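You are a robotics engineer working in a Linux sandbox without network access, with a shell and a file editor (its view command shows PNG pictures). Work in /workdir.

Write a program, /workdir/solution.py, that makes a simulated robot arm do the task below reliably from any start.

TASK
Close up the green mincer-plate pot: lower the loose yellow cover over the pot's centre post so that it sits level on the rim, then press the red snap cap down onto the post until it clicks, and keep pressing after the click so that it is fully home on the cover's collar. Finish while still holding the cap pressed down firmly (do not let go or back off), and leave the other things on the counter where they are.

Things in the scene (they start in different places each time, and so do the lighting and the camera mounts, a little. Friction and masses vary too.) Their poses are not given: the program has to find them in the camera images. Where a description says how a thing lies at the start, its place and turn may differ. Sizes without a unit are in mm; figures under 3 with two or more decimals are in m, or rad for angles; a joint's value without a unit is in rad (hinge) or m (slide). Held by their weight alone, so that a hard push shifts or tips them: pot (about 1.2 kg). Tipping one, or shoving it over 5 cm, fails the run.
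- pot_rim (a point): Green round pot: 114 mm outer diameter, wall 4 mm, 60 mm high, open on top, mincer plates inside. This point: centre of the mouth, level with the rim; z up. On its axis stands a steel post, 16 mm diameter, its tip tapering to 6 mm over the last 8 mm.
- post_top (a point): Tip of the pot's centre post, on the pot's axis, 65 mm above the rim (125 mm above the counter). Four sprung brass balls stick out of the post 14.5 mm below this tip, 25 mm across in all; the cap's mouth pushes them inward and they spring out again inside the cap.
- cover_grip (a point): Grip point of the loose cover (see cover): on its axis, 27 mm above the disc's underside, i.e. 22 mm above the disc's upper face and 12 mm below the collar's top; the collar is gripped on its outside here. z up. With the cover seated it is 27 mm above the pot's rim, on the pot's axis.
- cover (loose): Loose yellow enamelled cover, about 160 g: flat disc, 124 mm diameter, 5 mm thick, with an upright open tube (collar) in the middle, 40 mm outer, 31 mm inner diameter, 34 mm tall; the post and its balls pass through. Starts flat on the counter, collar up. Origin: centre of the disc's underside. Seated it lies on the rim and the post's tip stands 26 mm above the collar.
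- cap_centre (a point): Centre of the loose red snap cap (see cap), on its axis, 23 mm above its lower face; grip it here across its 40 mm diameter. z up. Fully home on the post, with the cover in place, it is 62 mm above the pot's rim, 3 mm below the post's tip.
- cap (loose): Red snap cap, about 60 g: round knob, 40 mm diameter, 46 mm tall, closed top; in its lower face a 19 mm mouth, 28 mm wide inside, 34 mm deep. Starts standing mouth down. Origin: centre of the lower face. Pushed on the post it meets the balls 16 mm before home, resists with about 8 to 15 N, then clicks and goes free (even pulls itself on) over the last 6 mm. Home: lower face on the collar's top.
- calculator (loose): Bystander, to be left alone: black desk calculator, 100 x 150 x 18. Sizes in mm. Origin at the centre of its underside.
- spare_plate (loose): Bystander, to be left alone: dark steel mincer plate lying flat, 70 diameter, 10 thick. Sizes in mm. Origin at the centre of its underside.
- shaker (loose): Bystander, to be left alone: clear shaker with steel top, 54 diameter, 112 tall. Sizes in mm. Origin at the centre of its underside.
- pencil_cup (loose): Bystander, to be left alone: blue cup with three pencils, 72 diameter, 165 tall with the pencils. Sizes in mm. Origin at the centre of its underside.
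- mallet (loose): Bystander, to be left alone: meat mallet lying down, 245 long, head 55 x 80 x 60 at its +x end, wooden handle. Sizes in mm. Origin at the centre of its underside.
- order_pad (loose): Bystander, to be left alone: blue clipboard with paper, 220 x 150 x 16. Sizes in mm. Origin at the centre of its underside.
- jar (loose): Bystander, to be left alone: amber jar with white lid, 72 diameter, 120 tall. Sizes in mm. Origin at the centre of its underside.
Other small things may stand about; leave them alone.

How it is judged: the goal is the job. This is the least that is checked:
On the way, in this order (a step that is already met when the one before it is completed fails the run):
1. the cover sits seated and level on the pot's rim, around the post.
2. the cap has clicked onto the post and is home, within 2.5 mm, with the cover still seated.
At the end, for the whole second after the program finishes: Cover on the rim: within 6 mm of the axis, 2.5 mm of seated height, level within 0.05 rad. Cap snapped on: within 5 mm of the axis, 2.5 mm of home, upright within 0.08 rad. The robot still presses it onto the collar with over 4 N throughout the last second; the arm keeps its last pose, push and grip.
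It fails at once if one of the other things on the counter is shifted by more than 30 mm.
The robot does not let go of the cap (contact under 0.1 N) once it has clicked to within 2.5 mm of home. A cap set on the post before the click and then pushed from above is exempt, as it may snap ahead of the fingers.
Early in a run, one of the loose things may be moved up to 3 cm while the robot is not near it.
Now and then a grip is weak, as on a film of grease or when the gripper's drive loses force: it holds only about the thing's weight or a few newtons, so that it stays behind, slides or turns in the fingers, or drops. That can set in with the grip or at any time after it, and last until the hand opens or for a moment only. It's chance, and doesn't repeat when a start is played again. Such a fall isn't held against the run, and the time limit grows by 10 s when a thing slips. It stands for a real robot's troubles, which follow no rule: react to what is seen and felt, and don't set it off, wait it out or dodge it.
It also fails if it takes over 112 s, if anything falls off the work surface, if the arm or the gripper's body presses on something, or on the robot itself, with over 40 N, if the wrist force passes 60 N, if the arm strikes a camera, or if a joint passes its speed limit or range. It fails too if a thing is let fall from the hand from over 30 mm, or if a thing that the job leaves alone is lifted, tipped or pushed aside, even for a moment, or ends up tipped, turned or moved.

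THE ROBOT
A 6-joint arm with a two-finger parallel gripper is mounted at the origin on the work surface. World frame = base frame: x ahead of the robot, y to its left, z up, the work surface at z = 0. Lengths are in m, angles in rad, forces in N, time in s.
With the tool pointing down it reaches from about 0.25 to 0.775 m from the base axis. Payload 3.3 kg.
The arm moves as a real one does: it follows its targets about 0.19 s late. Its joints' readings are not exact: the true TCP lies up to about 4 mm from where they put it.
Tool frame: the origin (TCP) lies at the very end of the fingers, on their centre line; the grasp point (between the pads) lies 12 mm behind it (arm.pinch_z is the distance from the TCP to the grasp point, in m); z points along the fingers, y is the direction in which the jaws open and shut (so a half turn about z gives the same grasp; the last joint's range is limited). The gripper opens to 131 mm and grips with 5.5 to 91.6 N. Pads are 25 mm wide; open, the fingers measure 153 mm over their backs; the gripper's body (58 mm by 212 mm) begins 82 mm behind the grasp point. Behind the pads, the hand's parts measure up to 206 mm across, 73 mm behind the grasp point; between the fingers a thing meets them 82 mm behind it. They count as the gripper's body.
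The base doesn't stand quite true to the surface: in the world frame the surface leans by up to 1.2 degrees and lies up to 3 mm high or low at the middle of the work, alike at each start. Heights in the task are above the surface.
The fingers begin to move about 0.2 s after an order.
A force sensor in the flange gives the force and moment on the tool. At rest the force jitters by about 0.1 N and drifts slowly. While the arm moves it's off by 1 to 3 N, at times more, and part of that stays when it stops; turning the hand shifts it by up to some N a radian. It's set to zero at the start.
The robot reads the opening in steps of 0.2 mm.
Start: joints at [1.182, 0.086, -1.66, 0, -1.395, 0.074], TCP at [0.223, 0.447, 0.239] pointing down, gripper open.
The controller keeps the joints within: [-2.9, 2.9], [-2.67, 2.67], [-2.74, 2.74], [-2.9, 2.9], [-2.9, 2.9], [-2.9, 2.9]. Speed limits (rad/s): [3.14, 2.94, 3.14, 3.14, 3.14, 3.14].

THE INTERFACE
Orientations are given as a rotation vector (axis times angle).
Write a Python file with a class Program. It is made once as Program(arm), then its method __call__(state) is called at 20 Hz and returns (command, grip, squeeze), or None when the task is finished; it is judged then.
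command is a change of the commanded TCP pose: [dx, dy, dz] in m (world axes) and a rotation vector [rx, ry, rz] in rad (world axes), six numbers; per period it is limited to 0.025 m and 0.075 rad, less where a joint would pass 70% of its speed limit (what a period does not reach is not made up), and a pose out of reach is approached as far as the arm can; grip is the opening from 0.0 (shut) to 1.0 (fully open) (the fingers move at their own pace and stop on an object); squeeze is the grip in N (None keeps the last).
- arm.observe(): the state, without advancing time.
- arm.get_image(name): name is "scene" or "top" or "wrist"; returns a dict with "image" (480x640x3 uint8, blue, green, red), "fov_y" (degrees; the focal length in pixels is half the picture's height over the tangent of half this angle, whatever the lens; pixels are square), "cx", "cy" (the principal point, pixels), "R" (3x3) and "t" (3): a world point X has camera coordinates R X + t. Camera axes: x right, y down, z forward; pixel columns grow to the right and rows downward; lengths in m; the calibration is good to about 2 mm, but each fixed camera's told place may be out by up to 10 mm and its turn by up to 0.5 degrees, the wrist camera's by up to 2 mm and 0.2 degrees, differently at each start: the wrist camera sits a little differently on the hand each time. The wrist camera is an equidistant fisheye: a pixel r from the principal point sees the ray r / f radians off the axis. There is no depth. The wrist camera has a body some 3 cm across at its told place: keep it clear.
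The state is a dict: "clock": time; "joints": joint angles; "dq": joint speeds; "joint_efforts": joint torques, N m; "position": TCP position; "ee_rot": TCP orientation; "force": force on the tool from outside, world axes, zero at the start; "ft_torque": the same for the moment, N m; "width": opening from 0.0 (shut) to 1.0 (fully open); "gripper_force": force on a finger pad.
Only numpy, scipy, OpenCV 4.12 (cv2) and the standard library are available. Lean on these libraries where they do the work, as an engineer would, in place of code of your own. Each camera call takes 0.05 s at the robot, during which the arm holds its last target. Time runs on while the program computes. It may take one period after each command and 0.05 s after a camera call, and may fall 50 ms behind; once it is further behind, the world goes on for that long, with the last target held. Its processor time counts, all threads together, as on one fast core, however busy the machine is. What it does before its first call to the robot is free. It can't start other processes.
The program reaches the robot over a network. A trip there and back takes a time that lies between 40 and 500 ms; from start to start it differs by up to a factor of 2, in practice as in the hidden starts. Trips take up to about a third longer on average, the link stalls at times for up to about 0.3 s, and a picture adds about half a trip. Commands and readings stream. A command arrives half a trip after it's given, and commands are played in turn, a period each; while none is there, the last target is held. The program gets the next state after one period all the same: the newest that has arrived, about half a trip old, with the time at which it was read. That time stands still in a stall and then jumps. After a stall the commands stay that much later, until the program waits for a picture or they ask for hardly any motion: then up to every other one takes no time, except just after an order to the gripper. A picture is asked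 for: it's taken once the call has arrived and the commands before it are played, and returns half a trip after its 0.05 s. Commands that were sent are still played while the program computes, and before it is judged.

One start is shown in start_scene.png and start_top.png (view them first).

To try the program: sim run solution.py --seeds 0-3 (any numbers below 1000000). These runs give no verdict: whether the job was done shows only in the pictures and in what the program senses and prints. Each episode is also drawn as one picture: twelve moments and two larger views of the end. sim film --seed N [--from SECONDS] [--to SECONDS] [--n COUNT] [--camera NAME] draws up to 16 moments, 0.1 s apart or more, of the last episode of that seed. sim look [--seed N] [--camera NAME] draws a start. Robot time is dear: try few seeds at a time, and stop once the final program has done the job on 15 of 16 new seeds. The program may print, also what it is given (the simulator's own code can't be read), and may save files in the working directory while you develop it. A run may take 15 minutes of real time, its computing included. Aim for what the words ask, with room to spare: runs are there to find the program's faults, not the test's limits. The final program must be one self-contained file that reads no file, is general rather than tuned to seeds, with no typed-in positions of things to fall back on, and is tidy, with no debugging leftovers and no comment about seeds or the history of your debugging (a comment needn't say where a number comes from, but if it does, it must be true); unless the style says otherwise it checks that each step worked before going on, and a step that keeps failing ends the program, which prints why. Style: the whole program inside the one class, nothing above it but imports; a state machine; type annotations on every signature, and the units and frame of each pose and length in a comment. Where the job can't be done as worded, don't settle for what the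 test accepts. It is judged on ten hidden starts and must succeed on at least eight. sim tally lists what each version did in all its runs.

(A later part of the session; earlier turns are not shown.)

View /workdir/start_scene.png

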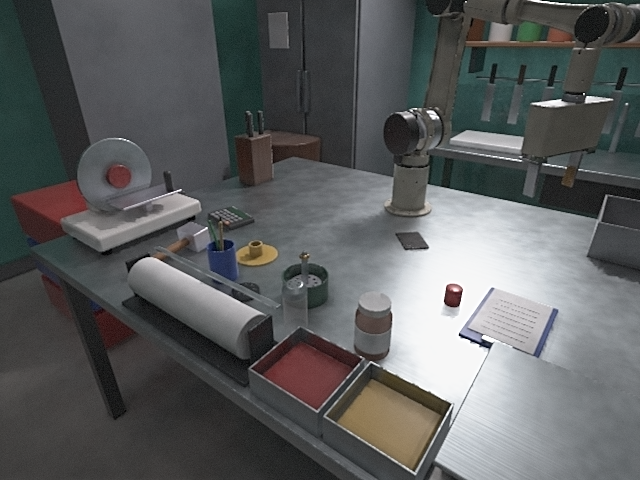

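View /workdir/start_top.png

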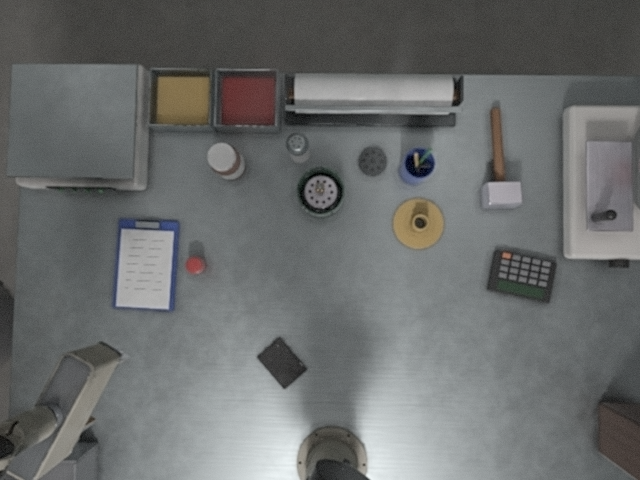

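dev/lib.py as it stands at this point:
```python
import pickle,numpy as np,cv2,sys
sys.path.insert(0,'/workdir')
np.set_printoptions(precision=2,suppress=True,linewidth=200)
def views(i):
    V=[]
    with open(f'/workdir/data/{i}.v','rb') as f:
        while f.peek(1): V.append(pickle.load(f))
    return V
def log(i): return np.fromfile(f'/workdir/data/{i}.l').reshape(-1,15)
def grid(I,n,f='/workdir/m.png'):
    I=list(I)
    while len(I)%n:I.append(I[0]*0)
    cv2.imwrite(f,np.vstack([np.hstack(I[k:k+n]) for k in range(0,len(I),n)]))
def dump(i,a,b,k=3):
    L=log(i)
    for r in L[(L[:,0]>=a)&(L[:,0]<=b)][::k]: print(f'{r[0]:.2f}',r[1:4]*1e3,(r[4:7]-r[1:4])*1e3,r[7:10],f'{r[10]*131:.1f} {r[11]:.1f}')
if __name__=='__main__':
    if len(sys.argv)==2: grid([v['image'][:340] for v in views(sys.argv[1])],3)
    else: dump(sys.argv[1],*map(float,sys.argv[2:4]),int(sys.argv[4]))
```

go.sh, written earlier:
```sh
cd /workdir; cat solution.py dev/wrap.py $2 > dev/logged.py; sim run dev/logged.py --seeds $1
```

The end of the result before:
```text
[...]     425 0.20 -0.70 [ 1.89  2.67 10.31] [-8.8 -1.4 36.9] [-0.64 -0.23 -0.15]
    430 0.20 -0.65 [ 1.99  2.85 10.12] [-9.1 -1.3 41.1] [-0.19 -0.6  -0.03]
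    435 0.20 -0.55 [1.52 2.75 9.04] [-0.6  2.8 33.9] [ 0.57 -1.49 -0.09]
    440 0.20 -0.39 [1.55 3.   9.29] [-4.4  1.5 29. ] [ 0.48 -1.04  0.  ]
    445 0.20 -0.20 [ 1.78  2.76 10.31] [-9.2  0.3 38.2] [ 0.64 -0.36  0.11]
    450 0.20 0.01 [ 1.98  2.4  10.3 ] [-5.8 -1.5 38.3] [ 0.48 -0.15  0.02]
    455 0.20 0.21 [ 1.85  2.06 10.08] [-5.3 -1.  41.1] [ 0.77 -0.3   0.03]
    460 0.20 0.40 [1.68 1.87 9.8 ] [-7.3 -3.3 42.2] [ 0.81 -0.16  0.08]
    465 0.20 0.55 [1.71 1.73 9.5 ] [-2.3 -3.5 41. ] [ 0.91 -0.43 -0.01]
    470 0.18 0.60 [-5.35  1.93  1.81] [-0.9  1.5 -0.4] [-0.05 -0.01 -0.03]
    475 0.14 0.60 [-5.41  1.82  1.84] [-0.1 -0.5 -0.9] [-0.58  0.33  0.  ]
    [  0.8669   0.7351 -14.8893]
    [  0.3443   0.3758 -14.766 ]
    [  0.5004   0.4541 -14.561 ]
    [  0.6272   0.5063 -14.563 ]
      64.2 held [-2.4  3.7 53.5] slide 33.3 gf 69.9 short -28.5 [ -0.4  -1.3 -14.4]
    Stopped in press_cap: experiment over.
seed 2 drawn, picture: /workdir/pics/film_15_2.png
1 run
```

```bash
cd /workdir; python3 dev/lib.py 6311831739 60.5 63.2 1; sim film --seed 2 --from 60.6 --to 63 --n 12 --camera wrist
```

View /workdir/pics/film_15_2.png

```text
60.51 [517.3   72.64 128.01] [-4.16 -2.79 -5.42] [-10.    -1.59  44.97] 38.6 70.1
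60.54 [517.32  72.57 127.95] [-4.09 -2.77 -5.37] [-8.72 -2.77 39.17] 38.6 70.0
60.61 [517.39  72.33 127.91] [-4.06 -2.6  -5.33] [-6.17 -4.   41.89] 38.6 70.1
60.65 [517.45  72.16 127.92] [-4.02 -2.47 -5.35] [-6.22 -2.7  41.17] 38.6 70.1
60.69 [517.58  72.02 127.9 ] [-4.05 -2.38 -5.33] [-7.62 -3.84 43.11] 38.6 70.0
60.76 [517.6   71.82 127.82] [-3.96 -2.23 -5.22] [-6.95 -5.59 44.74] 38.6 70.1
60.80 [517.66  71.75 127.82] [-3.93 -2.2  -5.21] [-8.21 -6.77 43.85] 38.6 70.1
60.86 [517.76  71.66 127.76] [-3.92 -2.16 -5.15] [-7.34 -4.93 41.38] 38.6 70.0
60.91 [517.77  71.58 127.64] [-3.83 -2.11 -5.04] [-8.13 -5.06 42.24] 38.6 70.0
60.96 [517.84  71.47 127.58] [-3.8  -2.03 -4.97] [-9.45 -4.97 42.7 ] 38.6 70.1
61.00 [517.97  71.39 127.55] [-3.82 -1.98 -4.95] [-6.21 -4.3  40.19] 38.6 70.0
61.06 [518.05  71.31 127.44] [-3.78 -1.93 -4.87] [-3.94 -4.95 38.28] 38.6 70.1
61.08 [518.12  71.26 127.4 ] [-3.74 -1.9  -4.85] [-4.46 -5.46 39.4 ] 38.6 70.0
61.12 [518.25  71.18 127.35] [-3.75 -1.84 -4.81] [-3.19 -5.25 41.05] 38.6 70.1
61.20 [518.15  70.86 126.47] [-3.52 -1.53 -4.07] [ 0.48 -5.96 18.77] 38.6 70.0
61.26 [516.46  71.02 123.97] [-1.8  -1.53 -1.55] [ 5.76  1.36 -0.36] 38.6 70.0
61.30 [514.56  71.21 122.09] [ 0.11 -1.57  0.36] [ 2.21 -0.7  -2.99] 38.6 70.0
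61.33 [513.6   71.25 121.19] [ 1.09 -1.45  1.29] [-0.07 -0.18 -4.01] 38.6 70.0
61.40 [512.14  71.14 119.7 ] [ 2.56 -1.18  2.81] [-1.8  -0.26 -0.38] 38.6 70.0
61.46 [512.15  71.11 119.7 ] [ 2.57 -0.99  2.84] [-0.99 -1.39 -2.53] 38.6 70.0
61.49 [512.22  71.06 119.73] [ 2.51 -0.78  2.84] [-0.55 -1.75 -3.22] 38.6 70.0
61.56 [512.4   70.98 119.75] [ 2.35 -0.54  2.84] [-1.23 -1.23 -1.94] 38.6 70.0
61.61 [512.52  70.92 119.74] [ 2.24 -0.33  2.86] [-1.03 -1.24 -0.96] 38.6 70.0
61.64 [512.64  70.91 119.73] [ 2.14 -0.16  2.9 ] [-1.02 -2.24 -0.91] 38.6 70.0
61.71 [512.82  71.01 119.74] [ 1.98 -0.09  2.91] [-2.11 -1.1  -1.96] 38.6 70.0
61.74 [512.88  70.84 119.81] [1.93 0.24 2.86] [-1.83  0.96 -5.19] 38.6 70.0
61.80 [513.03  70.2  119.9 ] [1.8  1.03 2.79] [-1.28  1.24 -9.74] 38.6 70.0
61.85 [513.1   69.43 120.  ] [1.75 1.96 2.7 ] [ -0.06  -0.41 -12.1 ] 38.6 70.0
61.90 [513.08  69.01 120.15] [1.77 2.39 2.56] [ -0.01  -0.27 -13.52] 38.6 69.9
61.95 [513.14  69.13 120.42] [1.71 2.26 2.28] [ -0.86  -1.48 -14.39] 38.6 69.9
61.99 [513.31  69.47 120.77] [1.55 1.93 1.93] [ -0.62  -1.12 -15.11] 38.6 69.9
62.05 [513.66  69.98 121.35] [1.19 1.42 1.35] [  0.22  -0.56 -15.4 ] 38.6 69.9
62.11 [514.05  70.37 121.88] [0.81 1.03 0.82] [ -0.42  -0.75 -14.54] 38.6 69.9
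62.16 [514.33  70.66 122.25] [0.53 0.73 0.46] [  0.14  -1.26 -14.7 ] 38.6 69.9
62.20 [514.51  70.89 122.47] [0.34 0.51 0.23] [ -0.1   -0.66 -14.36] 38.6 69.9
62.24 [514.62  71.1  122.63] [0.23 0.3  0.07] [  0.11  -0.51 -14.69] 38.6 69.9
62.29 [514.72  71.32 122.76] [ 0.13  0.08 -0.06] [ -0.54  -0.76 -14.96] 38.6 69.9
62.36 [514.78  71.65 122.84] [ 0.07 -0.25 -0.14] [ -0.35  -0.71 -14.63] 38.6 69.9
62.40 [514.79  71.81 122.86] [ 0.06 -0.42 -0.16] [ -0.01  -1.01 -14.87] 38.6 69.9
62.43 [514.79  71.88 122.88] [ 0.06 -0.49 -0.17] [ -0.03  -0.82 -14.78] 38.6 69.9
62.51 [514.81  71.83 122.93] [ 0.05 -0.44 -0.23] [  0.03  -1.27 -14.81] 38.6 69.9
62.55 [514.84  71.76 122.97] [ 0.02 -0.36 -0.27] [ -0.43  -1.06 -14.35] 38.6 69.9
62.60 [514.88  71.67 123.02] [-0.03 -0.27 -0.32] [ -0.31  -0.98 -14.39] 38.6 69.9
62.65 [514.93  71.6  123.06] [-0.08 -0.2  -0.36] [ -0.66  -1.37 -14.33] 38.6 69.9
62.70 [514.95  71.53 123.08] [-0.1  -0.13 -0.38] [ -0.58  -1.75 -14.45] 38.6 69.9
62.75 [514.98  71.49 123.12] [-0.13 -0.1  -0.41] [ -0.58  -1.69 -14.52] 38.6 69.9
62.81 [514.97  71.47 123.12] [-0.12 -0.07 -0.42] [ -0.52  -1.62 -14.67] 38.6 69.9
62.86 [514.97  71.48 123.13] [-0.12 -0.08 -0.42] [ -0.47  -1.66 -14.91] 38.6 69.9
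62.88 [514.96  71.49 123.12] [-0.11 -0.09 -0.42] [ -0.53  -1.37 -14.75] 38.6 69.9
62.96 [514.97  71.53 123.13] [-0.12 -0.14 -0.43] [ -0.38  -1.27 -14.49] 38.6 69.9
63.01 [514.97  71.55 123.14] [-0.12 -0.15 -0.43] [ -0.43  -1.33 -14.74] 38.6 69.9
63.06 [514.99  71.56 123.15] [-0.14 -0.17 -0.45] [ -0.43  -1.33 -14.37] 38.6 69.9
63.08 [514.96  71.56 123.13] [-0.11 -0.17 -0.43] [ -0.37  -1.33 -14.51] 38.6 69.9
63.15 [514.98  71.56 123.15] [-0.13 -0.17 -0.45] [ -0.28  -1.33 -14.32] 38.6 69.9
picture: /workdir/pics/part_0_2.png
```

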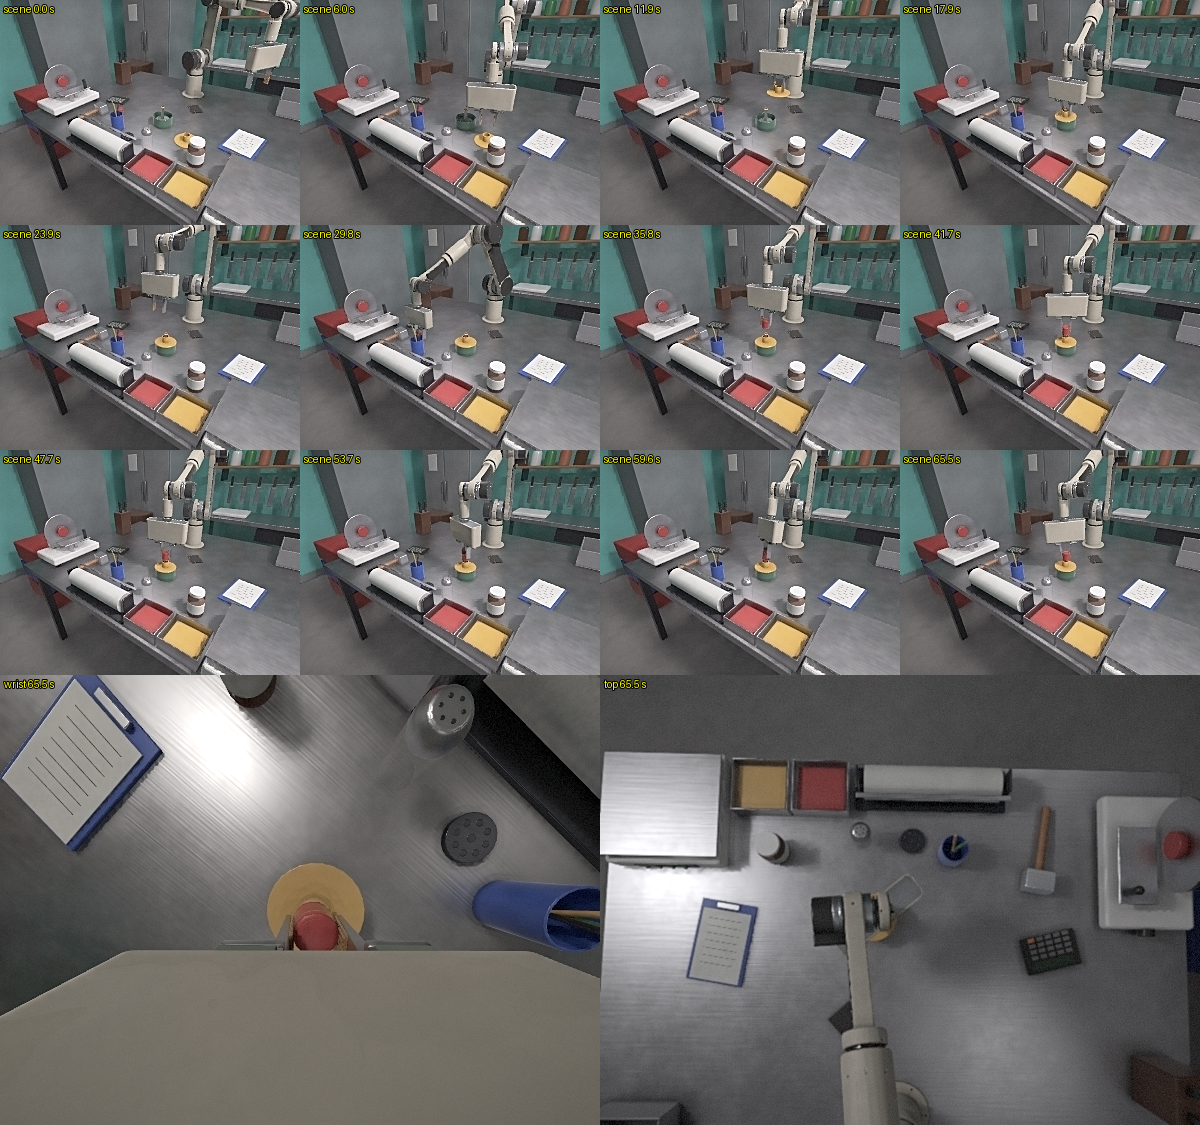

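```bash
cd /workdir; cat > dev/exp7.py <<'E'
    def state_press_cap(self):
        yield from self.move(self.tcp_for(self.POST_TIP - 0.006), speed=0.04)
        yield from self.settle()
        level = self.turn; piv = np.r_[0, 0, self.held[2] - .003]
        home = self.tcp_for(.099) + level.apply(piv); amp = .36; through = False; n = 0
        T = lambda a: level * Rotation.from_rotvec([a, 0, 0])
        yield from self.move(self.target + level.apply(piv) - T(amp).apply(piv), T(amp), speed=.006)
        yield from self.settle()
        rest = self.reading["force"]; m0 = self.reading["ft_torque"]
        for k in range(300):
            f = self.reading["force"] - rest
            d = self.reading["position"] + Rotation.from_rotvec(self.reading["ee_rot"]).apply(piv) - home
            if k % 6 == 0: print(k, f"{amp:.2f}", (d * 1e3).round(2), f.round(1), (self.reading["ft_torque"] - m0).round(2))
            through |= d[2] < .007
            if through: amp = max(0, amp - .005)
            sink = np.clip(0.00015 * ((22 if through else 44) - f[2]), -.004, .003)
            give = 0.00008 * (f[:2] - np.clip(f[:2], -4, 4))
            n += amp == 0 and f[2] > 15
            if n > 15: break
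            yield np.r_[np.r_[give, -sink] * .05 + self.turn.apply(piv) - T(amp).apply(piv), (T(amp) * self.turn.inv()).as_rotvec()]
        for k in range(3):
            yield from self.wait(.7); print(self.reading["force"] - rest)
        self.track_held(self.picture("wrist"))
        raise self.Failed("experiment over")
E
bash dev/go.sh 1-2 dev/exp7.py | grep -v -e stance -e ' fit '
```

```text
seed 1: ran (61.13 s, 0.38 s of it while the program computed)
  peaks (forces smoothed over 0.04 s; joint_speed as a share of its limit): {'wrist_N': 46.8, 'joint_speed': 0.24}
  printed:
    LOG 6483943321
      11.2 held [ 0.9 -0.2 12.9] slide 1.1 gf 20.0 short -82.6 [-6.3  1.  -2.7]
      15.6 held [ 1.  -0.1 12.8] slide 0.2 gf 20.0 short 102.1 [-3.2 -1.3 -2.6]
      17.5 held [ 1.  -0.3 12.6] slide 0.2 gf 20.0 short 51.6 [-3.4 -0.4 -1.9]
      post-pot, post-cover (array([ 1. , -0.3]), array([0.5, 0. ]))
      34.0 held [-0.1 -0.3 19.9] slide 1.4 gf 70.0 short -85.2 [-5.7 -0.5 -1.3]
      38.3 held [-0.1 -0.3 21.3] slide 1.4 gf 70.0 short 51.4 [-2.6 -0.3 -0.4]
    0 0.36 [ 0.11  0.32 20.48] [0. 0. 0.] [0. 0. 0.]
    6 0.36 [ 0.1   0.27 20.42] [-0.1  0.3 -0.3] [ 0.02  0.02 -0.  ]
    12 0.36 [ 0.03  0.22 19.99] [-0.6 -0.2 -0.6] [ 0.    0.02 -0.01]
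    18 0.36 [-0.07  0.21 19.55] [-0.8  0.3 -0.3] [ 0.01  0.02 -0.  ]
    24 0.36 [ 0.88  0.49 18.88] [ 0.3  0.  -0.5] [ 0.01  0.02 -0.  ]
    30 0.36 [ 0.22  0.24 17.17] [ 0.7 -0.6 -0.3] [ 0.    0.   -0.03]
    36 0.36 [ 0.16  0.21 16.09] [ 0.3 -0.4  0.2] [-0.    0.01 -0.01]
    42 0.36 [ 0.04  0.27 15.24] [-0.4 -0.3  0.8] [0.13 0.18 0.05]
    48 0.36 [-0.09  0.37 14.54] [-1.8 -0.1  2.2] [0.36 0.6  0.16]
    54 0.36 [-0.17  0.48 13.78] [-3.6  0.1  5.5] [0.62 1.03 0.24]
    60 0.36 [-0.05  0.51 13.27] [-3.2  0.   7.3] [0.66 1.1  0.28]
    66 0.36 [-0.09  0.63 12.62] [-4.1 -0.4  9.2] [0.85 1.32 0.33]
    72 0.36 [-0.12  0.82 12.2 ] [-5.2 -0.6 12.1] [1.03 1.6  0.38]
    78 0.36 [ 0.18  0.97 11.78] [-5.2 -0.7 14.3] [1.14 1.62 0.4 ]
    84 0.36 [ 0.2   1.09 11.51] [-6.3 -1.4 17.7] [1.26 1.88 0.46]
    90 0.36 [ 0.26  1.21 11.26] [-6.3 -2.2 21.3] [1.39 2.12 0.54]
    96 0.36 [ 0.43  1.31 11.01] [-7.  -1.9 22.7] [1.5  2.19 0.55]
    102 0.36 [ 0.51  1.45 10.76] [-7.4 -3.1 26.6] [1.64 2.47 0.64]
    108 0.36 [ 0.57  1.53 10.64] [-8.1 -4.4 31.8] [1.72 2.79 0.72]
    114 0.36 [ 0.74  1.8  10.06] [-7.  -3.4 32.8] [1.98 2.76 0.68]
    120 0.36 [0.77 1.86 9.98] [-7.4 -3.7 36.1] [2.13 2.92 0.76]
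    126 0.36 [0.83 1.91 9.89] [-7.7 -4.6 38.4] [2.15 3.08 0.75]
    132 0.36 [0.87 1.97 9.78] [-7.9 -4.8 40.2] [2.18 3.17 0.75]
    138 0.36 [0.91 2.01 9.71] [-7.8 -4.6 42.1] [2.35 3.19 0.85]
    144 0.36 [0.65 2.16 9.32] [-7.5 -3.6 38.1] [2.52 2.96 0.73]
    150 0.36 [0.64 2.16 9.26] [-7.9 -4.2 39.5] [2.48 3.07 0.75]
    156 0.36 [0.66 2.21 9.24] [-8.2 -4.8 41.6] [2.54 3.15 0.78]
    162 0.36 [0.71 2.21 9.2 ] [-8.7 -4.5 43.8] [2.69 3.28 0.8 ]
    168 0.36 [0.7  2.24 9.18] [-8.3 -5.6 45.9] [2.67 3.32 0.83]
    174 0.36 [0.66 2.23 9.12] [-7.9 -5.4 47.5] [2.76 3.27 0.81]
    180 0.36 [0.37 2.32 8.62] [-6.2  1.2 39.8] [3.32 2.84 0.45]
    186 0.35 [-0.61  1.5   2.86] [ 0.7  2.4 -1.7] [ 0.16 -0.16 -0.1 ]
    192 0.32 [-0.54 -1.03  1.5 ] [-0.6  3.6 10. ] [ 1.32  0.31 -0.05]
    198 0.29 [-0.4  -1.74 -0.42] [-1.7  1.  15.8] [1.3  0.71 0.05]
    204 0.26 [-0.3  -1.89 -0.8 ] [-1.9  0.3 16.6] [1.24 0.74 0.08]
    210 0.23 [-0.25 -2.03 -1.08] [-2.6  1.4 17.1] [1.15 0.76 0.1 ]
    216 0.20 [-0.22 -2.15 -1.36] [-1.9  0.9 17.1] [1.09 0.77 0.12]
    222 0.17 [-0.18 -2.27 -1.61] [-2.7  0.9 17.1] [1.02 0.77 0.08]
    228 0.14 [-0.1  -2.41 -1.83] [-2.8  0.1 17.2] [0.91 0.72 0.06]
    234 0.11 [-0.05 -2.53 -2.06] [-2.5  0.3 17. ] [0.81 0.68 0.07]
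    240 0.08 [-0.01 -2.65 -2.28] [-2.3  0.1 17.5] [0.74 0.69 0.04]
    246 0.05 [ 0.02 -2.78 -2.48] [-1.8  0.1 16.8] [0.65 0.67 0.01]
    252 0.02 [ 0.1  -2.95 -2.6 ] [-1.5  1.2 13.5] [0.55 0.47 0.01]
    258 0.00 [ 0.18 -3.16 -2.63] [0.3 1.4 6.8] [ 0.47  0.05 -0.  ]
    264 0.00 [-1.13 -1.51 -2.67] [ 1.4 -1.1  2. ] [ 0.01 -0.1   0.02]
    270 0.00 [-1.49 -0.33 -2.65] [-0.2 -1.8  3.2] [-0.18  0.12 -0.  ]
    276 0.00 [-1.22  0.02 -2.74] [-1.8 -2.3  8. ] [-0.28  0.42  0.  ]
    282 0.00 [-1.04  0.18 -2.78] [-2.7 -2.6 12.1] [-0.31  0.64 -0.  ]
    288 0.00 [-0.9   0.26 -2.82] [-3.3 -3.1 15. ] [-0.43  0.78 -0.  ]
    294 0.00 [-0.7   0.3  -2.82] [-3.9 -2.9 16.7] [-0.37  0.88 -0.  ]
    [-4.5344 -3.0169 19.3672]
    [-4.461  -2.7999 19.2168]
    [-4.4379 -2.81   19.2408]
      59.8 held [-0.1 -0.3 20.9] slide 0.3 gf 70.0 short -2.5 [-7.4 -4.5 17.1]
    Stopped in press_cap: experiment over.
seed 2: ran (58.85 s, 0.38 s of it while the program computed)
  peaks (forces smoothed over 0.04 s; joint_speed as a share of its limit): {'wrist_N': 48.14, 'joint_speed': 0.22}
  printed:
    LOG 6483942692
      9.8 held [ 0.5  1.5 12.7] slide 1.0 gf 20.0 short -79.5 [-1.1 -1.3 -1.7]
      13.2 held [ 0.6  1.4 12.5] slide 0.2 gf 20.0 short 105.2 [-1.7 -1.5 -1.6]
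      15.2 held [ 0.5  1.4 12.5] slide 0.1 gf 20.0 short 51.5 [-1.9 -1.2 -2. ]
      post-pot, post-cover (array([-0.3, -0.6]), array([-0.5,  0. ]))
      32.0 held [-0.1  1.4 19.9] slide 1.4 gf 70.0 short -84.1 [-2.1 -0.9 -1.5]
      36.2 held [-0.1  1.4 20.2] slide 0.3 gf 70.0 short 52.2 [-1.3 -0.9 -0.7]
    0 0.36 [ 0.17  0.28 20.46] [0. 0. 0.] [0. 0. 0.]
    6 0.36 [ 0.15  0.27 20.45] [ 0.3 -0.3  0.2] [-0.   -0.01  0.02]
    12 0.36 [ 0.03  0.26 20.01] [0.  0.  0.1] [-0.01 -0.01  0.01]
    18 0.36 [-0.11  0.33 19.52] [0.3 0.1 0.3] [-0.01  0.01  0.01]
    24 0.36 [ 1.11  0.2  18.91] [ 0.4 -0.4  0.5] [-0.01 -0.02  0.02]
    30 0.36 [ 0.32  0.2  17.19] [ 0.8 -0.6  0. ] [-0.02 -0.    0.02]
    36 0.36 [ 0.19  0.23 16.16] [-0.2 -0.7  1.6] [0.06 0.07 0.03]
    42 0.36 [ 0.14  0.44 15.46] [-0.7  0.7  3.7] [0.47 0.22 0.08]
    48 0.36 [ 0.14  0.68 14.75] [-1.4  2.   8.7] [1.17 0.48 0.18]
    54 0.36 [ 0.15  0.9  14.31] [-2.6  2.  11.9] [1.52 0.7  0.24]
    60 0.36 [ 0.14  1.12 13.86] [-4.1  2.4 14.8] [1.84 0.94 0.33]
    66 0.36 [ 0.09  1.35 13.31] [-4.1  3.  16.9] [2.16 1.15 0.4 ]
    72 0.36 [ 0.1   1.51 12.92] [-5.4  2.5 21.7] [2.43 1.42 0.5 ]
    78 0.36 [ 0.13  1.64 12.54] [-6.2  1.9 25.2] [2.68 1.68 0.61]
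    84 0.36 [ 0.21  1.68 12.37] [-7.5  1.2 30.3] [2.96 2.01 0.71]
    90 0.36 [ 0.23  1.93 11.83] [-7.9  2.1 31.9] [3.24 2.07 0.69]
    96 0.36 [ 0.32  2.02 11.63] [-8.9  2.  35.8] [3.5  2.21 0.79]
    102 0.36 [ 0.35  2.06 11.56] [-9.  1. 38.] [3.54 2.29 0.83]
    108 0.36 [ 0.39  2.08 11.51] [-9.8  1.  41. ] [3.73 2.45 0.88]
    114 0.36 [ 0.42  2.1  11.48] [-9.8  0.5 43.8] [3.84 2.54 0.9 ]
    120 0.36 [ 0.32  2.22 11.06] [-8.   0.9 38.4] [3.71 2.14 0.7 ]
    126 0.36 [ 0.32  2.22 11.02] [-8.9  0.4 41.3] [3.71 2.25 0.82]
    132 0.36 [ 0.32  2.21 10.96] [-8.6  0.  43. ] [3.83 2.29 0.88]
    138 0.36 [ 0.3   2.22 10.93] [-8.7 -0.3 44.9] [3.98 2.31 0.9 ]
    144 0.36 [ 0.31  2.21 10.91] [-8.8  0.  46. ] [4.09 2.3  0.88]
    150 0.36 [ 0.26  2.23 10.87] [-8.2 -0.3 46.5] [4.15 2.19 0.82]
    156 0.36 [ 0.23  2.23 10.84] [-8.1 -0.2 46.9] [4.17 2.13 0.81]
    162 0.36 [ 0.24  2.22 10.84] [-7.7 -0.2 47.3] [4.2  2.11 0.79]
    168 0.36 [ 0.23  2.23 10.83] [-7.6 -0.5 47.8] [4.24 2.07 0.8 ]
    174 0.36 [ 0.23  2.22 10.84] [-7.2 -0.4 48. ] [4.25 2.05 0.77]
    180 0.36 [ 0.23  2.21 10.83] [-7.3 -0.3 48.3] [4.25 2.01 0.75]
    186 0.36 [ 0.21  2.22 10.83] [-7.2 -0.3 48.5] [4.27 2.   0.76]
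    192 0.36 [ 0.23  2.22 10.84] [-7.2 -0.3 48.5] [4.27 1.99 0.75]
    198 0.36 [ 0.22  2.23 10.83] [-7.  -0.6 48.7] [4.27 2.   0.76]
    204 0.36 [ 0.22  2.22 10.82] [-7.1 -0.3 48.7] [4.28 1.98 0.73]
    210 0.36 [ 0.22  2.22 10.84] [-6.8 -0.3 47.4] [4.19 1.93 0.73]
    216 0.36 [ 0.15  2.22 10.87] [-4.5  0.1 44.3] [4.   1.45 0.55]
    222 0.36 [ 0.14  2.22 10.88] [-4.1  0.4 43.5] [3.94 1.36 0.5 ]
    228 0.36 [ 0.13  2.21 10.87] [-4.   0.3 43.2] [3.95 1.33 0.5 ]
    234 0.36 [ 0.13  2.21 10.87] [-4.1  0.3 43.5] [3.94 1.32 0.49]
    240 0.36 [ 0.13  2.21 10.88] [-4.1  0.2 43.8] [3.97 1.3  0.5 ]
    246 0.36 [ 0.13  2.21 10.87] [-4.   0.4 43.6] [3.95 1.31 0.49]
    252 0.36 [ 0.12  2.22 10.87] [-3.8  0.3 43.9] [3.96 1.29 0.48]
    258 0.36 [ 0.12  2.22 10.87] [-4.   0.1 43.8] [3.95 1.29 0.48]
    264 0.36 [ 0.12  2.21 10.87] [-3.8  0.2 43.7] [3.95 1.29 0.48]
    270 0.36 [ 0.12  2.21 10.87] [-4.2  0.5 43.5] [3.96 1.31 0.49]
    276 0.36 [ 0.13  2.22 10.87] [-3.8  0.3 43.8] [3.96 1.3  0.49]
    282 0.36 [ 0.12  2.22 10.87] [-3.9  0.4 43.8] [3.97 1.29 0.47]
    288 0.36 [ 0.12  2.22 10.87] [-3.9  0.3 43.8] [3.96 1.29 0.49]
    294 0.36 [ 0.12  2.21 10.87] [-3.9  0.3 44. ] [3.96 1.28 0.48]
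    [-4.0526  0.2294 43.9238]
    [-3.9123  0.3667 43.8853]
    [-3.8664  0.2931 43.7495]
      57.5 held [-0.1  1.4 20.2] slide inf gf 70.1 short 10.5 [-5.8 -0.8 41.6]
    Stopped in press_cap: experiment over.
seed 1 drawn, picture: /workdir/pics/film_17_1.png
seed 2 drawn, picture: /workdir/pics/film_17_2.png
2 run
```

```bash
cd /workdir; cat > dev/exp8.py <<'E'
    def state_press_cap(self):
        self.held[2] -= .0023
        yield from self.move(self.tcp_for(self.POST_TIP - 0.005), speed=0.04)
        level = self.turn; piv = np.r_[0, 0, self.held[2]]
        home = self.tcp_for(.099) + level.apply(piv); amp = .38; through = False; n = 0; t = 0; pk = 0
        T = lambda a, t: Rotation.from_rotvec([0, 0, .5 * np.sin(1.2 * t)]) * level * Rotation.from_rotvec([a, 0, 0]) * Rotation.from_rotvec([0, 0, .18 * np.sin(6 * t)])
        yield from self.move(self.target + level.apply(piv) - T(amp, 0).apply(piv), T(amp, 0), speed=.007)
        yield from self.settle()
        rest = self.reading["force"]; m0 = self.reading["ft_torque"]
        for k in range(500):
            f = self.reading["force"] - rest
            d = self.reading["position"] + Rotation.from_rotvec(self.reading["ee_rot"]).apply(piv) - home
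            if k % 8 == 0: print(k, f"{amp:.2f} {.5 * np.sin(1.2 * t):.2f}", (d * 1e3).round(2), f.round(1))
            through |= d[2] < .009
            if through: amp = max(0, amp - .008)
            elif t or f[2] > 12: t += .05
            sink = np.clip(0.00015 * ((22 if through else min(46, 26 + 1.5 * t)) - f[2]), -.004, .003)
            give = 0.00008 * (f[:2] - np.clip(f[:2], -3, 3))
            n += amp == 0 and f[2] > 15
            if n > 15: break
            yield np.r_[np.r_[give, -sink] * .05 + self.turn.apply(piv) - T(amp, t).apply(piv), (T(amp, t) * self.turn.inv()).as_rotvec()]
        self.track_held(self.picture("wrist"))
        raise self.Failed("experiment over")
E
bash dev/go.sh 2-3 dev/exp8.py | grep -v -e stance -e ' fit ' -e 'gf 20'
```

```text
seed 2: ran (58.99 s, 0.33 s of it while the program computed)
  peaks (forces smoothed over 0.04 s; joint_speed as a share of its limit): {'wrist_N': 40.72, 'joint_speed': 0.42}
  printed:
    LOG 6911099702
      post-pot, post-cover (array([-0.3, -0.6]), array([-0.5,  0. ]))
      32.0 held [-0.1  1.5 19.6] slide 1.2 gf 70.0 short -83.7 [-2.4 -1.1 -1.5]
      36.2 held [-0.1  1.5 20.5] slide 0.9 gf 70.0 short 51.8 [-1.3 -0.9 -0.7]
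    0 0.38 0.00 [ 0.17  0.32 21.46] [0. 0. 0.]
    8 0.38 0.00 [ 0.12  0.24 21.3 ] [ 0.2 -0.3 -0.1]
    16 0.38 0.00 [-0.07  0.3  20.65] [ 0.2  0.2 -0.1]
    24 0.38 0.00 [ 1.09  0.18 19.86] [ 0.5  0.9 -0.2]
    32 0.38 0.00 [ 0.28  0.51 18.06] [-0.4  1.8  3.2]
    40 0.38 0.00 [ 0.1   0.87 17.04] [-2.   4.6  7.6]
    48 0.38 0.00 [ 0.23  0.96 16.38] [-3.   4.1 11.1]
    56 0.38 0.18 [ 0.11  1.38 15.12] [-4.   6.5 24.1]
    64 0.38 0.37 [ 0.51  1.08 14.29] [-3.2  4.5 23.7]
    72 0.38 0.48 [ 0.79  0.21 13.89] [-1.2  3.9 22.6]
    80 0.38 0.49 [ 0.39  0.37 13.93] [-3.1  2.7 28.5]
    88 0.38 0.38 [ 0.45  0.41 13.93] [ 1.   0.7 26. ]
    96 0.38 0.19 [ 0.7   0.35 13.44] [-1.4 -1.7 30. ]
    104 0.38 -0.05 [ 0.13  1.29 13.56] [-4.2 -0.4 31. ]
    112 0.38 -0.27 [ 0.6   1.63 13.52] [-5.   1.3 29.4]
    120 0.38 -0.44 [ 0.55  1.79 13.52] [-5.2  6.  26.2]
    128 0.38 -0.50 [ 2.1   0.1  13.86] [-3.2  7.5 26.7]
    136 0.38 -0.45 [ 2.45 -0.27 13.52] [-3.6  1.7 22.2]
    144 0.38 -0.30 [ 2.18  0.11 13.59] [-2.6  1.9 24.4]
    152 0.38 -0.08 [ 2.39  0.15 13.29] [-4.6 -7.3 26.3]
    160 0.38 0.16 [ 2.41 -0.07 12.92] [-3.5 -7.7 29.3]
    168 0.38 0.36 [ 2.05 -0.15 13.11] [-0.9 -1.5 33. ]
    176 0.38 0.48 [ 2.22 -1.   13.02] [-0.5 -2.7 34.9]
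    184 0.38 0.49 [ 2.26 -1.45 13.06] [ 0.9 -1.7 37. ]
    192 0.38 0.39 [ 2.05 -1.21 13.28] [ 1.4 -1.7 34.9]
    200 0.38 0.21 [ 2.31 -1.14 12.61] [ 2.2 -6.6 38.1]
    208 0.38 -0.03 [ 1.82 -0.32 12.71] [-0.3 -5.7 37.2]
    216 0.38 -0.26 [ 2.16  0.25 12.39] [-0.7 -1.3 30.5]
    224 0.38 -0.42 [ 2.2   0.43 12.22] [-1.6  1.9 31.1]
    232 0.38 -0.50 [ 2.65  0.58 12.97] [-3.8  9.2 34.1]
    240 0.38 -0.46 [ 3.25  0.32 12.71] [-6.   3.3 34.3]
    248 0.38 -0.32 [ 2.87  0.56 12.64] [-3.1  4.  31.2]
    256 0.38 -0.10 [ 3.06  0.86 12.49] [-5.1 -2.3 35.3]
    264 0.37 0.11 [0.22 1.04 7.31] [2.4 1.5 3.2]
    272 0.31 0.11 [-0.87 -2.07  6.1 ] [-1.6 -0.1 -1.1]
    280 0.24 0.11 [-0.92  0.35  6.01] [  1.1   0.1 -11.2]
    288 0.18 0.11 [-0.77  0.54  5.88] [ -0.5  -0.4 -12.6]
    296 0.12 0.11 [-0.59  0.38  4.87] [ -0.2  -0.5 -10.5]
    304 0.05 0.11 [-0.31  0.28  4.04] [-1.1 -1.2 -5. ]
    312 0.00 0.11 [-0.09  0.21  2.81] [ 0.2 -2.1 -0.9]
    320 0.00 0.11 [-0.3   0.42  1.52] [ 0.4 -2.1  1.8]
    328 0.00 0.11 [-0.32  0.51  0.74] [-1.  -1.1  5.4]
    336 0.00 0.11 [0.2  0.51 0.7 ] [-3.7 -0.8 14.7]
    344 0.00 0.11 [0.38 0.51 0.67] [-4.4 -1.6 16.6]
    352 0.00 0.11 [0.4  0.5  0.66] [-4.7 -1.8 19.3]
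      57.6 held [-0.1  1.5 19.9] slide 1.7 gf 70.0 short -1.0 [-7.  -2.9 19.8]
    Stopped in press_cap: experiment over.
seed 3: ran (63.62 s, 0.35 s of it while the program computed)
  peaks (forces smoothed over 0.04 s; joint_speed as a share of its limit): {'wrist_N': 36.92, 'joint_speed': 0.42}
  printed:
    LOG 6911106299
      post-pot, post-cover (array([ 0. , -0.3]), array([-0.5,  0. ]))
      37.9 held [-0.1  1.1 20.7] slide 2.2 gf 70.0 short -85.8 [ 0.2 -2.  -1.7]
      42.4 held [-0.1  1.1 21.3] slide 0.6 gf 70.0 short 51.2 [ 0.3 -0.9 -1.2]
    0 0.38 0.00 [ 0.09  0.31 21.48] [0. 0. 0.]
    8 0.38 0.00 [ 0.09  0.24 21.38] [-0.4 -0.2 -0.2]
    16 0.38 0.00 [-0.08  0.2  20.77] [ 0.1 -0.6  0.3]
    24 0.38 0.00 [ 0.83  0.58 20.02] [ 0.4 -0.7  0. ]
    32 0.38 0.00 [ 0.24  0.27 17.96] [-0.1 -0.6 -0.1]
    40 0.38 0.00 [ 0.17  0.25 16.79] [ 0.1 -1.   2.2]
    48 0.38 0.00 [-0.01  0.53 15.77] [-1.5  0.4  6.1]
    56 0.38 0.00 [-0.29  0.79 15.  ] [-3.5  0.9  9.5]
    64 0.38 0.00 [-0.5   0.99 14.35] [-3.6  0.4 12.4]
    72 0.38 0.23 [-0.82  1.31 13.12] [-6.3  1.2 23.9]
    80 0.38 0.41 [-0.66  1.6  12.86] [-6.6  0.7 27.8]
    88 0.38 0.50 [-0.43  1.24 12.76] [-7.   1.7 29. ]
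    96 0.38 0.47 [-0.83  0.84 12.73] [-6.8 -0.3 28.9]
    104 0.38 0.34 [-0.62  1.15 12.75] [-4.9  0.7 32.2]
    112 0.38 0.13 [-0.95  1.09 12.33] [-1.8 -2.2 29.5]
    120 0.38 -0.11 [-1.17  1.59 12.33] [-3.8 -3.  29.8]
    128 0.38 -0.32 [-0.91  1.79 12.22] [-5.2 -2.3 27.9]
    136 0.38 -0.46 [-1.09  1.86 12.23] [-6.5  3.  27.4]
    144 0.38 -0.50 [ 0.69  1.17 12.29] [-5.2  1.9 24.5]
    152 0.38 -0.42 [ 0.77  1.12 12.16] [-6.4 -1.2 25.6]
    160 0.38 -0.25 [ 0.35  1.51 12.12] [-1.1 -6.8 27. ]
    168 0.38 -0.02 [ 0.53  1.42 11.87] [-0.4 -8.2 28.9]
    176 0.38 0.21 [ 0.43  0.94 11.97] [-4.4 -1.6 32.2]
    184 0.38 0.40 [ 0.61  0.98 12.21] [-3.5 -1.4 33.7]
    192 0.38 0.49 [ 0.79  0.46 12.12] [-2.4 -2.1 36.2]
    200 0.38 0.48 [ 0.42  0.13 11.97] [-2.4 -2.2 34.7]
    208 0.38 0.35 [ 0.26  0.26 11.68] [-1.  -1.3 33.3]
    216 0.37 0.18 [-1.24  0.57  6.99] [0.4 2.9 7.4]
    224 0.31 0.18 [-1.59 -1.04  5.03] [ 0.6  1.9 -6.9]
    232 0.24 0.18 [-1.33 -1.41  6.04] [  0.3  -1.  -13.7]
    240 0.18 0.18 [-1.1  -0.22  6.73] [  0.7  -0.9 -13.4]
    248 0.12 0.18 [-1.07 -0.18  5.61] [  0.   -1.2 -13.6]
    256 0.05 0.18 [-0.98 -0.17  4.53] [ -0.6  -1.  -13.6]
    264 0.00 0.18 [-0.94 -0.17  3.37] [  0.9  -0.7 -12.8]
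    272 0.00 0.18 [-0.68  0.02  2.62] [ 0.5 -2.5 -5.6]
    280 0.00 0.18 [-0.27  0.06  1.91] [ 0.1 -2.  -1.3]
    288 0.00 0.18 [-0.3   0.17  1.25] [ 0.7 -1.7 -1.3]
    296 0.00 0.18 [-0.51  0.17 -0.43] [-1.5 -1.8 11.1]
    304 0.00 0.18 [-0.48  0.19 -0.48] [-4.  -3.8 17.9]
    312 0.00 0.18 [-0.09  0.5  -0.49] [-3.6 -4.2 21.8]
      62.2 held [-0.1  1.1 21. ] slide 2.0 gf 70.0 short -2.5 [-3.6 -4.5 20.2]
    Stopped in press_cap: experiment over.
seed 2 drawn, picture: /workdir/pics/film_19_2.png
seed 3 drawn, picture: /workdir/pics/film_19_3.png
2 run
```

```bash
cd /workdir; python3 dev/lib.py 6911106299 56.2 58.2 1; sim film --seed 3 --from 56.3 --to 59.3 --n 6 --camera scene; cp $(ls -t pics/part* | head -1) m.png
```

View /workdir/m.png

```text
56.21 [425.46 308.26 130.3 ] [-1.54 -1.05 -2.53] [-0.28 -1.13 29.47] 38.8 70.1
56.24 [425.46 308.29 130.32] [-1.61 -1.2  -2.57] [ 0.    0.08 33.76] 38.8 70.1
56.29 [425.5  308.3  130.33] [-1.73 -1.33 -2.6 ] [ 0.34  0.55 31.8 ] 38.8 70.1
56.33 [425.47 308.26 130.3 ] [-1.78 -1.41 -2.59] [-0.64 -1.59 31.76] 38.8 70.1
56.38 [425.54 308.31 130.23] [-1.94 -1.59 -2.52] [ 0.37 -1.78 35.73] 38.8 70.1
56.45 [425.35 308.39 129.99] [-1.86 -1.81 -2.29] [ 0.92 -2.23 34.38] 38.8 70.1
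56.50 [425.23 308.48 129.84] [-1.85 -2.04 -2.17] [ 1.21 -1.65 32.48] 38.8 70.1
56.54 [425.13 308.41 129.8 ] [-1.86 -2.11 -2.12] [ 0.79 -4.07 36.45] 38.8 70.1
56.59 [425.12 308.26 129.67] [-1.98 -2.11 -1.99] [ 3.32 -4.39 35.35] 38.8 70.1
56.66 [424.85 308.13 128.93] [-1.84 -2.13 -1.4 ] [-1.22 -0.48 12.46] 38.8 70.0
56.70 [424.3  308.14 127.4 ] [-1.39 -2.03  0.06] [0.66 2.38 3.67] 38.8 70.0
56.75 [423.61 307.96 125.61] [-0.8  -1.76  1.8 ] [0.7  2.62 5.79] 38.8 70.0
56.80 [423.31 308.   124.96] [-0.61 -1.69  2.35] [ 0.05  3.7  -0.36] 38.8 70.0
56.84 [423.23 307.73 124.65] [-0.64 -1.33  2.56] [ 0.27  2.54 -4.56] 38.8 70.0
56.90 [423.1  306.9  123.99] [-0.6  -0.4   3.12] [-0.1   2.22 -4.47] 38.8 70.0
56.95 [422.92 306.49 123.72] [-0.53  0.11  3.3 ] [ 0.88  1.08 -4.16] 38.8 70.0
56.99 [422.83 306.27 123.61] [-0.54  0.43  3.3 ] [ 0.01  0.48 -4.67] 38.8 70.0
57.05 [422.69 306.04 123.59] [-0.51  0.76  3.22] [ 1.3   0.21 -3.79] 38.8 70.0
57.10 [422.51 305.82 123.63] [-0.43  1.07  3.08] [ 1.48  0.17 -6.57] 38.8 70.0
57.16 [422.45 305.54 123.71] [-0.47  1.46  2.9 ] [ 0.96  1.66 -8.53] 38.8 70.0
57.21 [422.5  305.27 123.59] [-0.63  1.83  2.91] [-0.3   1.63 -5.78] 38.8 70.0
57.25 [422.52 305.01 123.51] [-0.76  2.18  2.88] [ 0.05  1.81 -4.95] 38.8 70.0
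57.30 [422.64 304.77 123.53] [-0.98  2.53  2.75] [  0.81   1.35 -10.45] 38.8 70.0
57.35 [422.73 304.49 123.59] [-1.18  2.91  2.58] [  0.05  -0.07 -13.12] 38.8 70.0
57.39 [422.66 304.41 123.72] [-1.21  3.09  2.34] [  0.78  -0.89 -14.9 ] 38.8 70.0
57.44 [422.39 304.65 124.06] [-1.05  2.96  1.89] [  0.35  -1.17 -14.39] 38.8 70.0
57.50 [422.05 305.28 124.64] [-0.81  2.42  1.2 ] [  0.58  -1.4  -14.65] 38.8 70.0
57.54 [421.86 305.8  125.1 ] [-0.73  2.    0.62] [  0.63  -1.22 -15.23] 38.8 70.0
57.59 [421.74 306.31 125.54] [-0.71  1.6   0.06] [  0.31   0.33 -14.62] 38.8 70.0
57.63 [421.65 306.67 125.83] [-0.74  1.34 -0.34] [  0.49  -1.1  -15.42] 38.8 70.0
57.68 [421.56 307.01 126.06] [-0.75  1.1  -0.68] [  0.83  -1.67 -15.51] 38.8 70.0
57.72 [421.5  307.19 126.15] [-0.8   1.03 -0.89] [  1.18  -1.29 -15.79] 38.8 70.0
57.81 [421.43 307.46 126.2 ] [-0.84  0.86 -1.07] [  0.88  -1.42 -15.06] 38.8 70.0
57.85 [421.39 307.55 126.2 ] [-0.9   0.87 -1.19] [  0.61  -1.41 -15.63] 38.8 70.0
57.90 [421.29 307.67 126.16] [-0.91  0.85 -1.27] [  0.9   -1.21 -15.18] 38.8 70.0
57.93 [421.21 307.76 126.13] [-0.94  0.86 -1.36] [  1.06  -1.13 -14.99] 38.8 70.0
58.01 [421.06 307.94 126.01] [-0.9   0.79 -1.37] [  0.91  -1.39 -15.39] 38.8 70.0
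58.06 [420.97 308.03 125.92] [-0.92  0.81 -1.4 ] [  0.07  -1.47 -15.59] 38.8 70.0
58.11 [420.84 308.15 125.83] [-0.9   0.79 -1.44] [  0.24  -1.53 -15.27] 38.8 70.0
58.13 [420.79 308.23 125.8 ] [-0.95  0.81 -1.53] [  0.1   -0.98 -14.71] 38.8 70.0
58.18 [420.67 308.36 125.69] [-0.95  0.78 -1.56] [ -0.36  -0.36 -14.98] 38.8 70.0
picture: /workdir/pics/part_1_3.png
```

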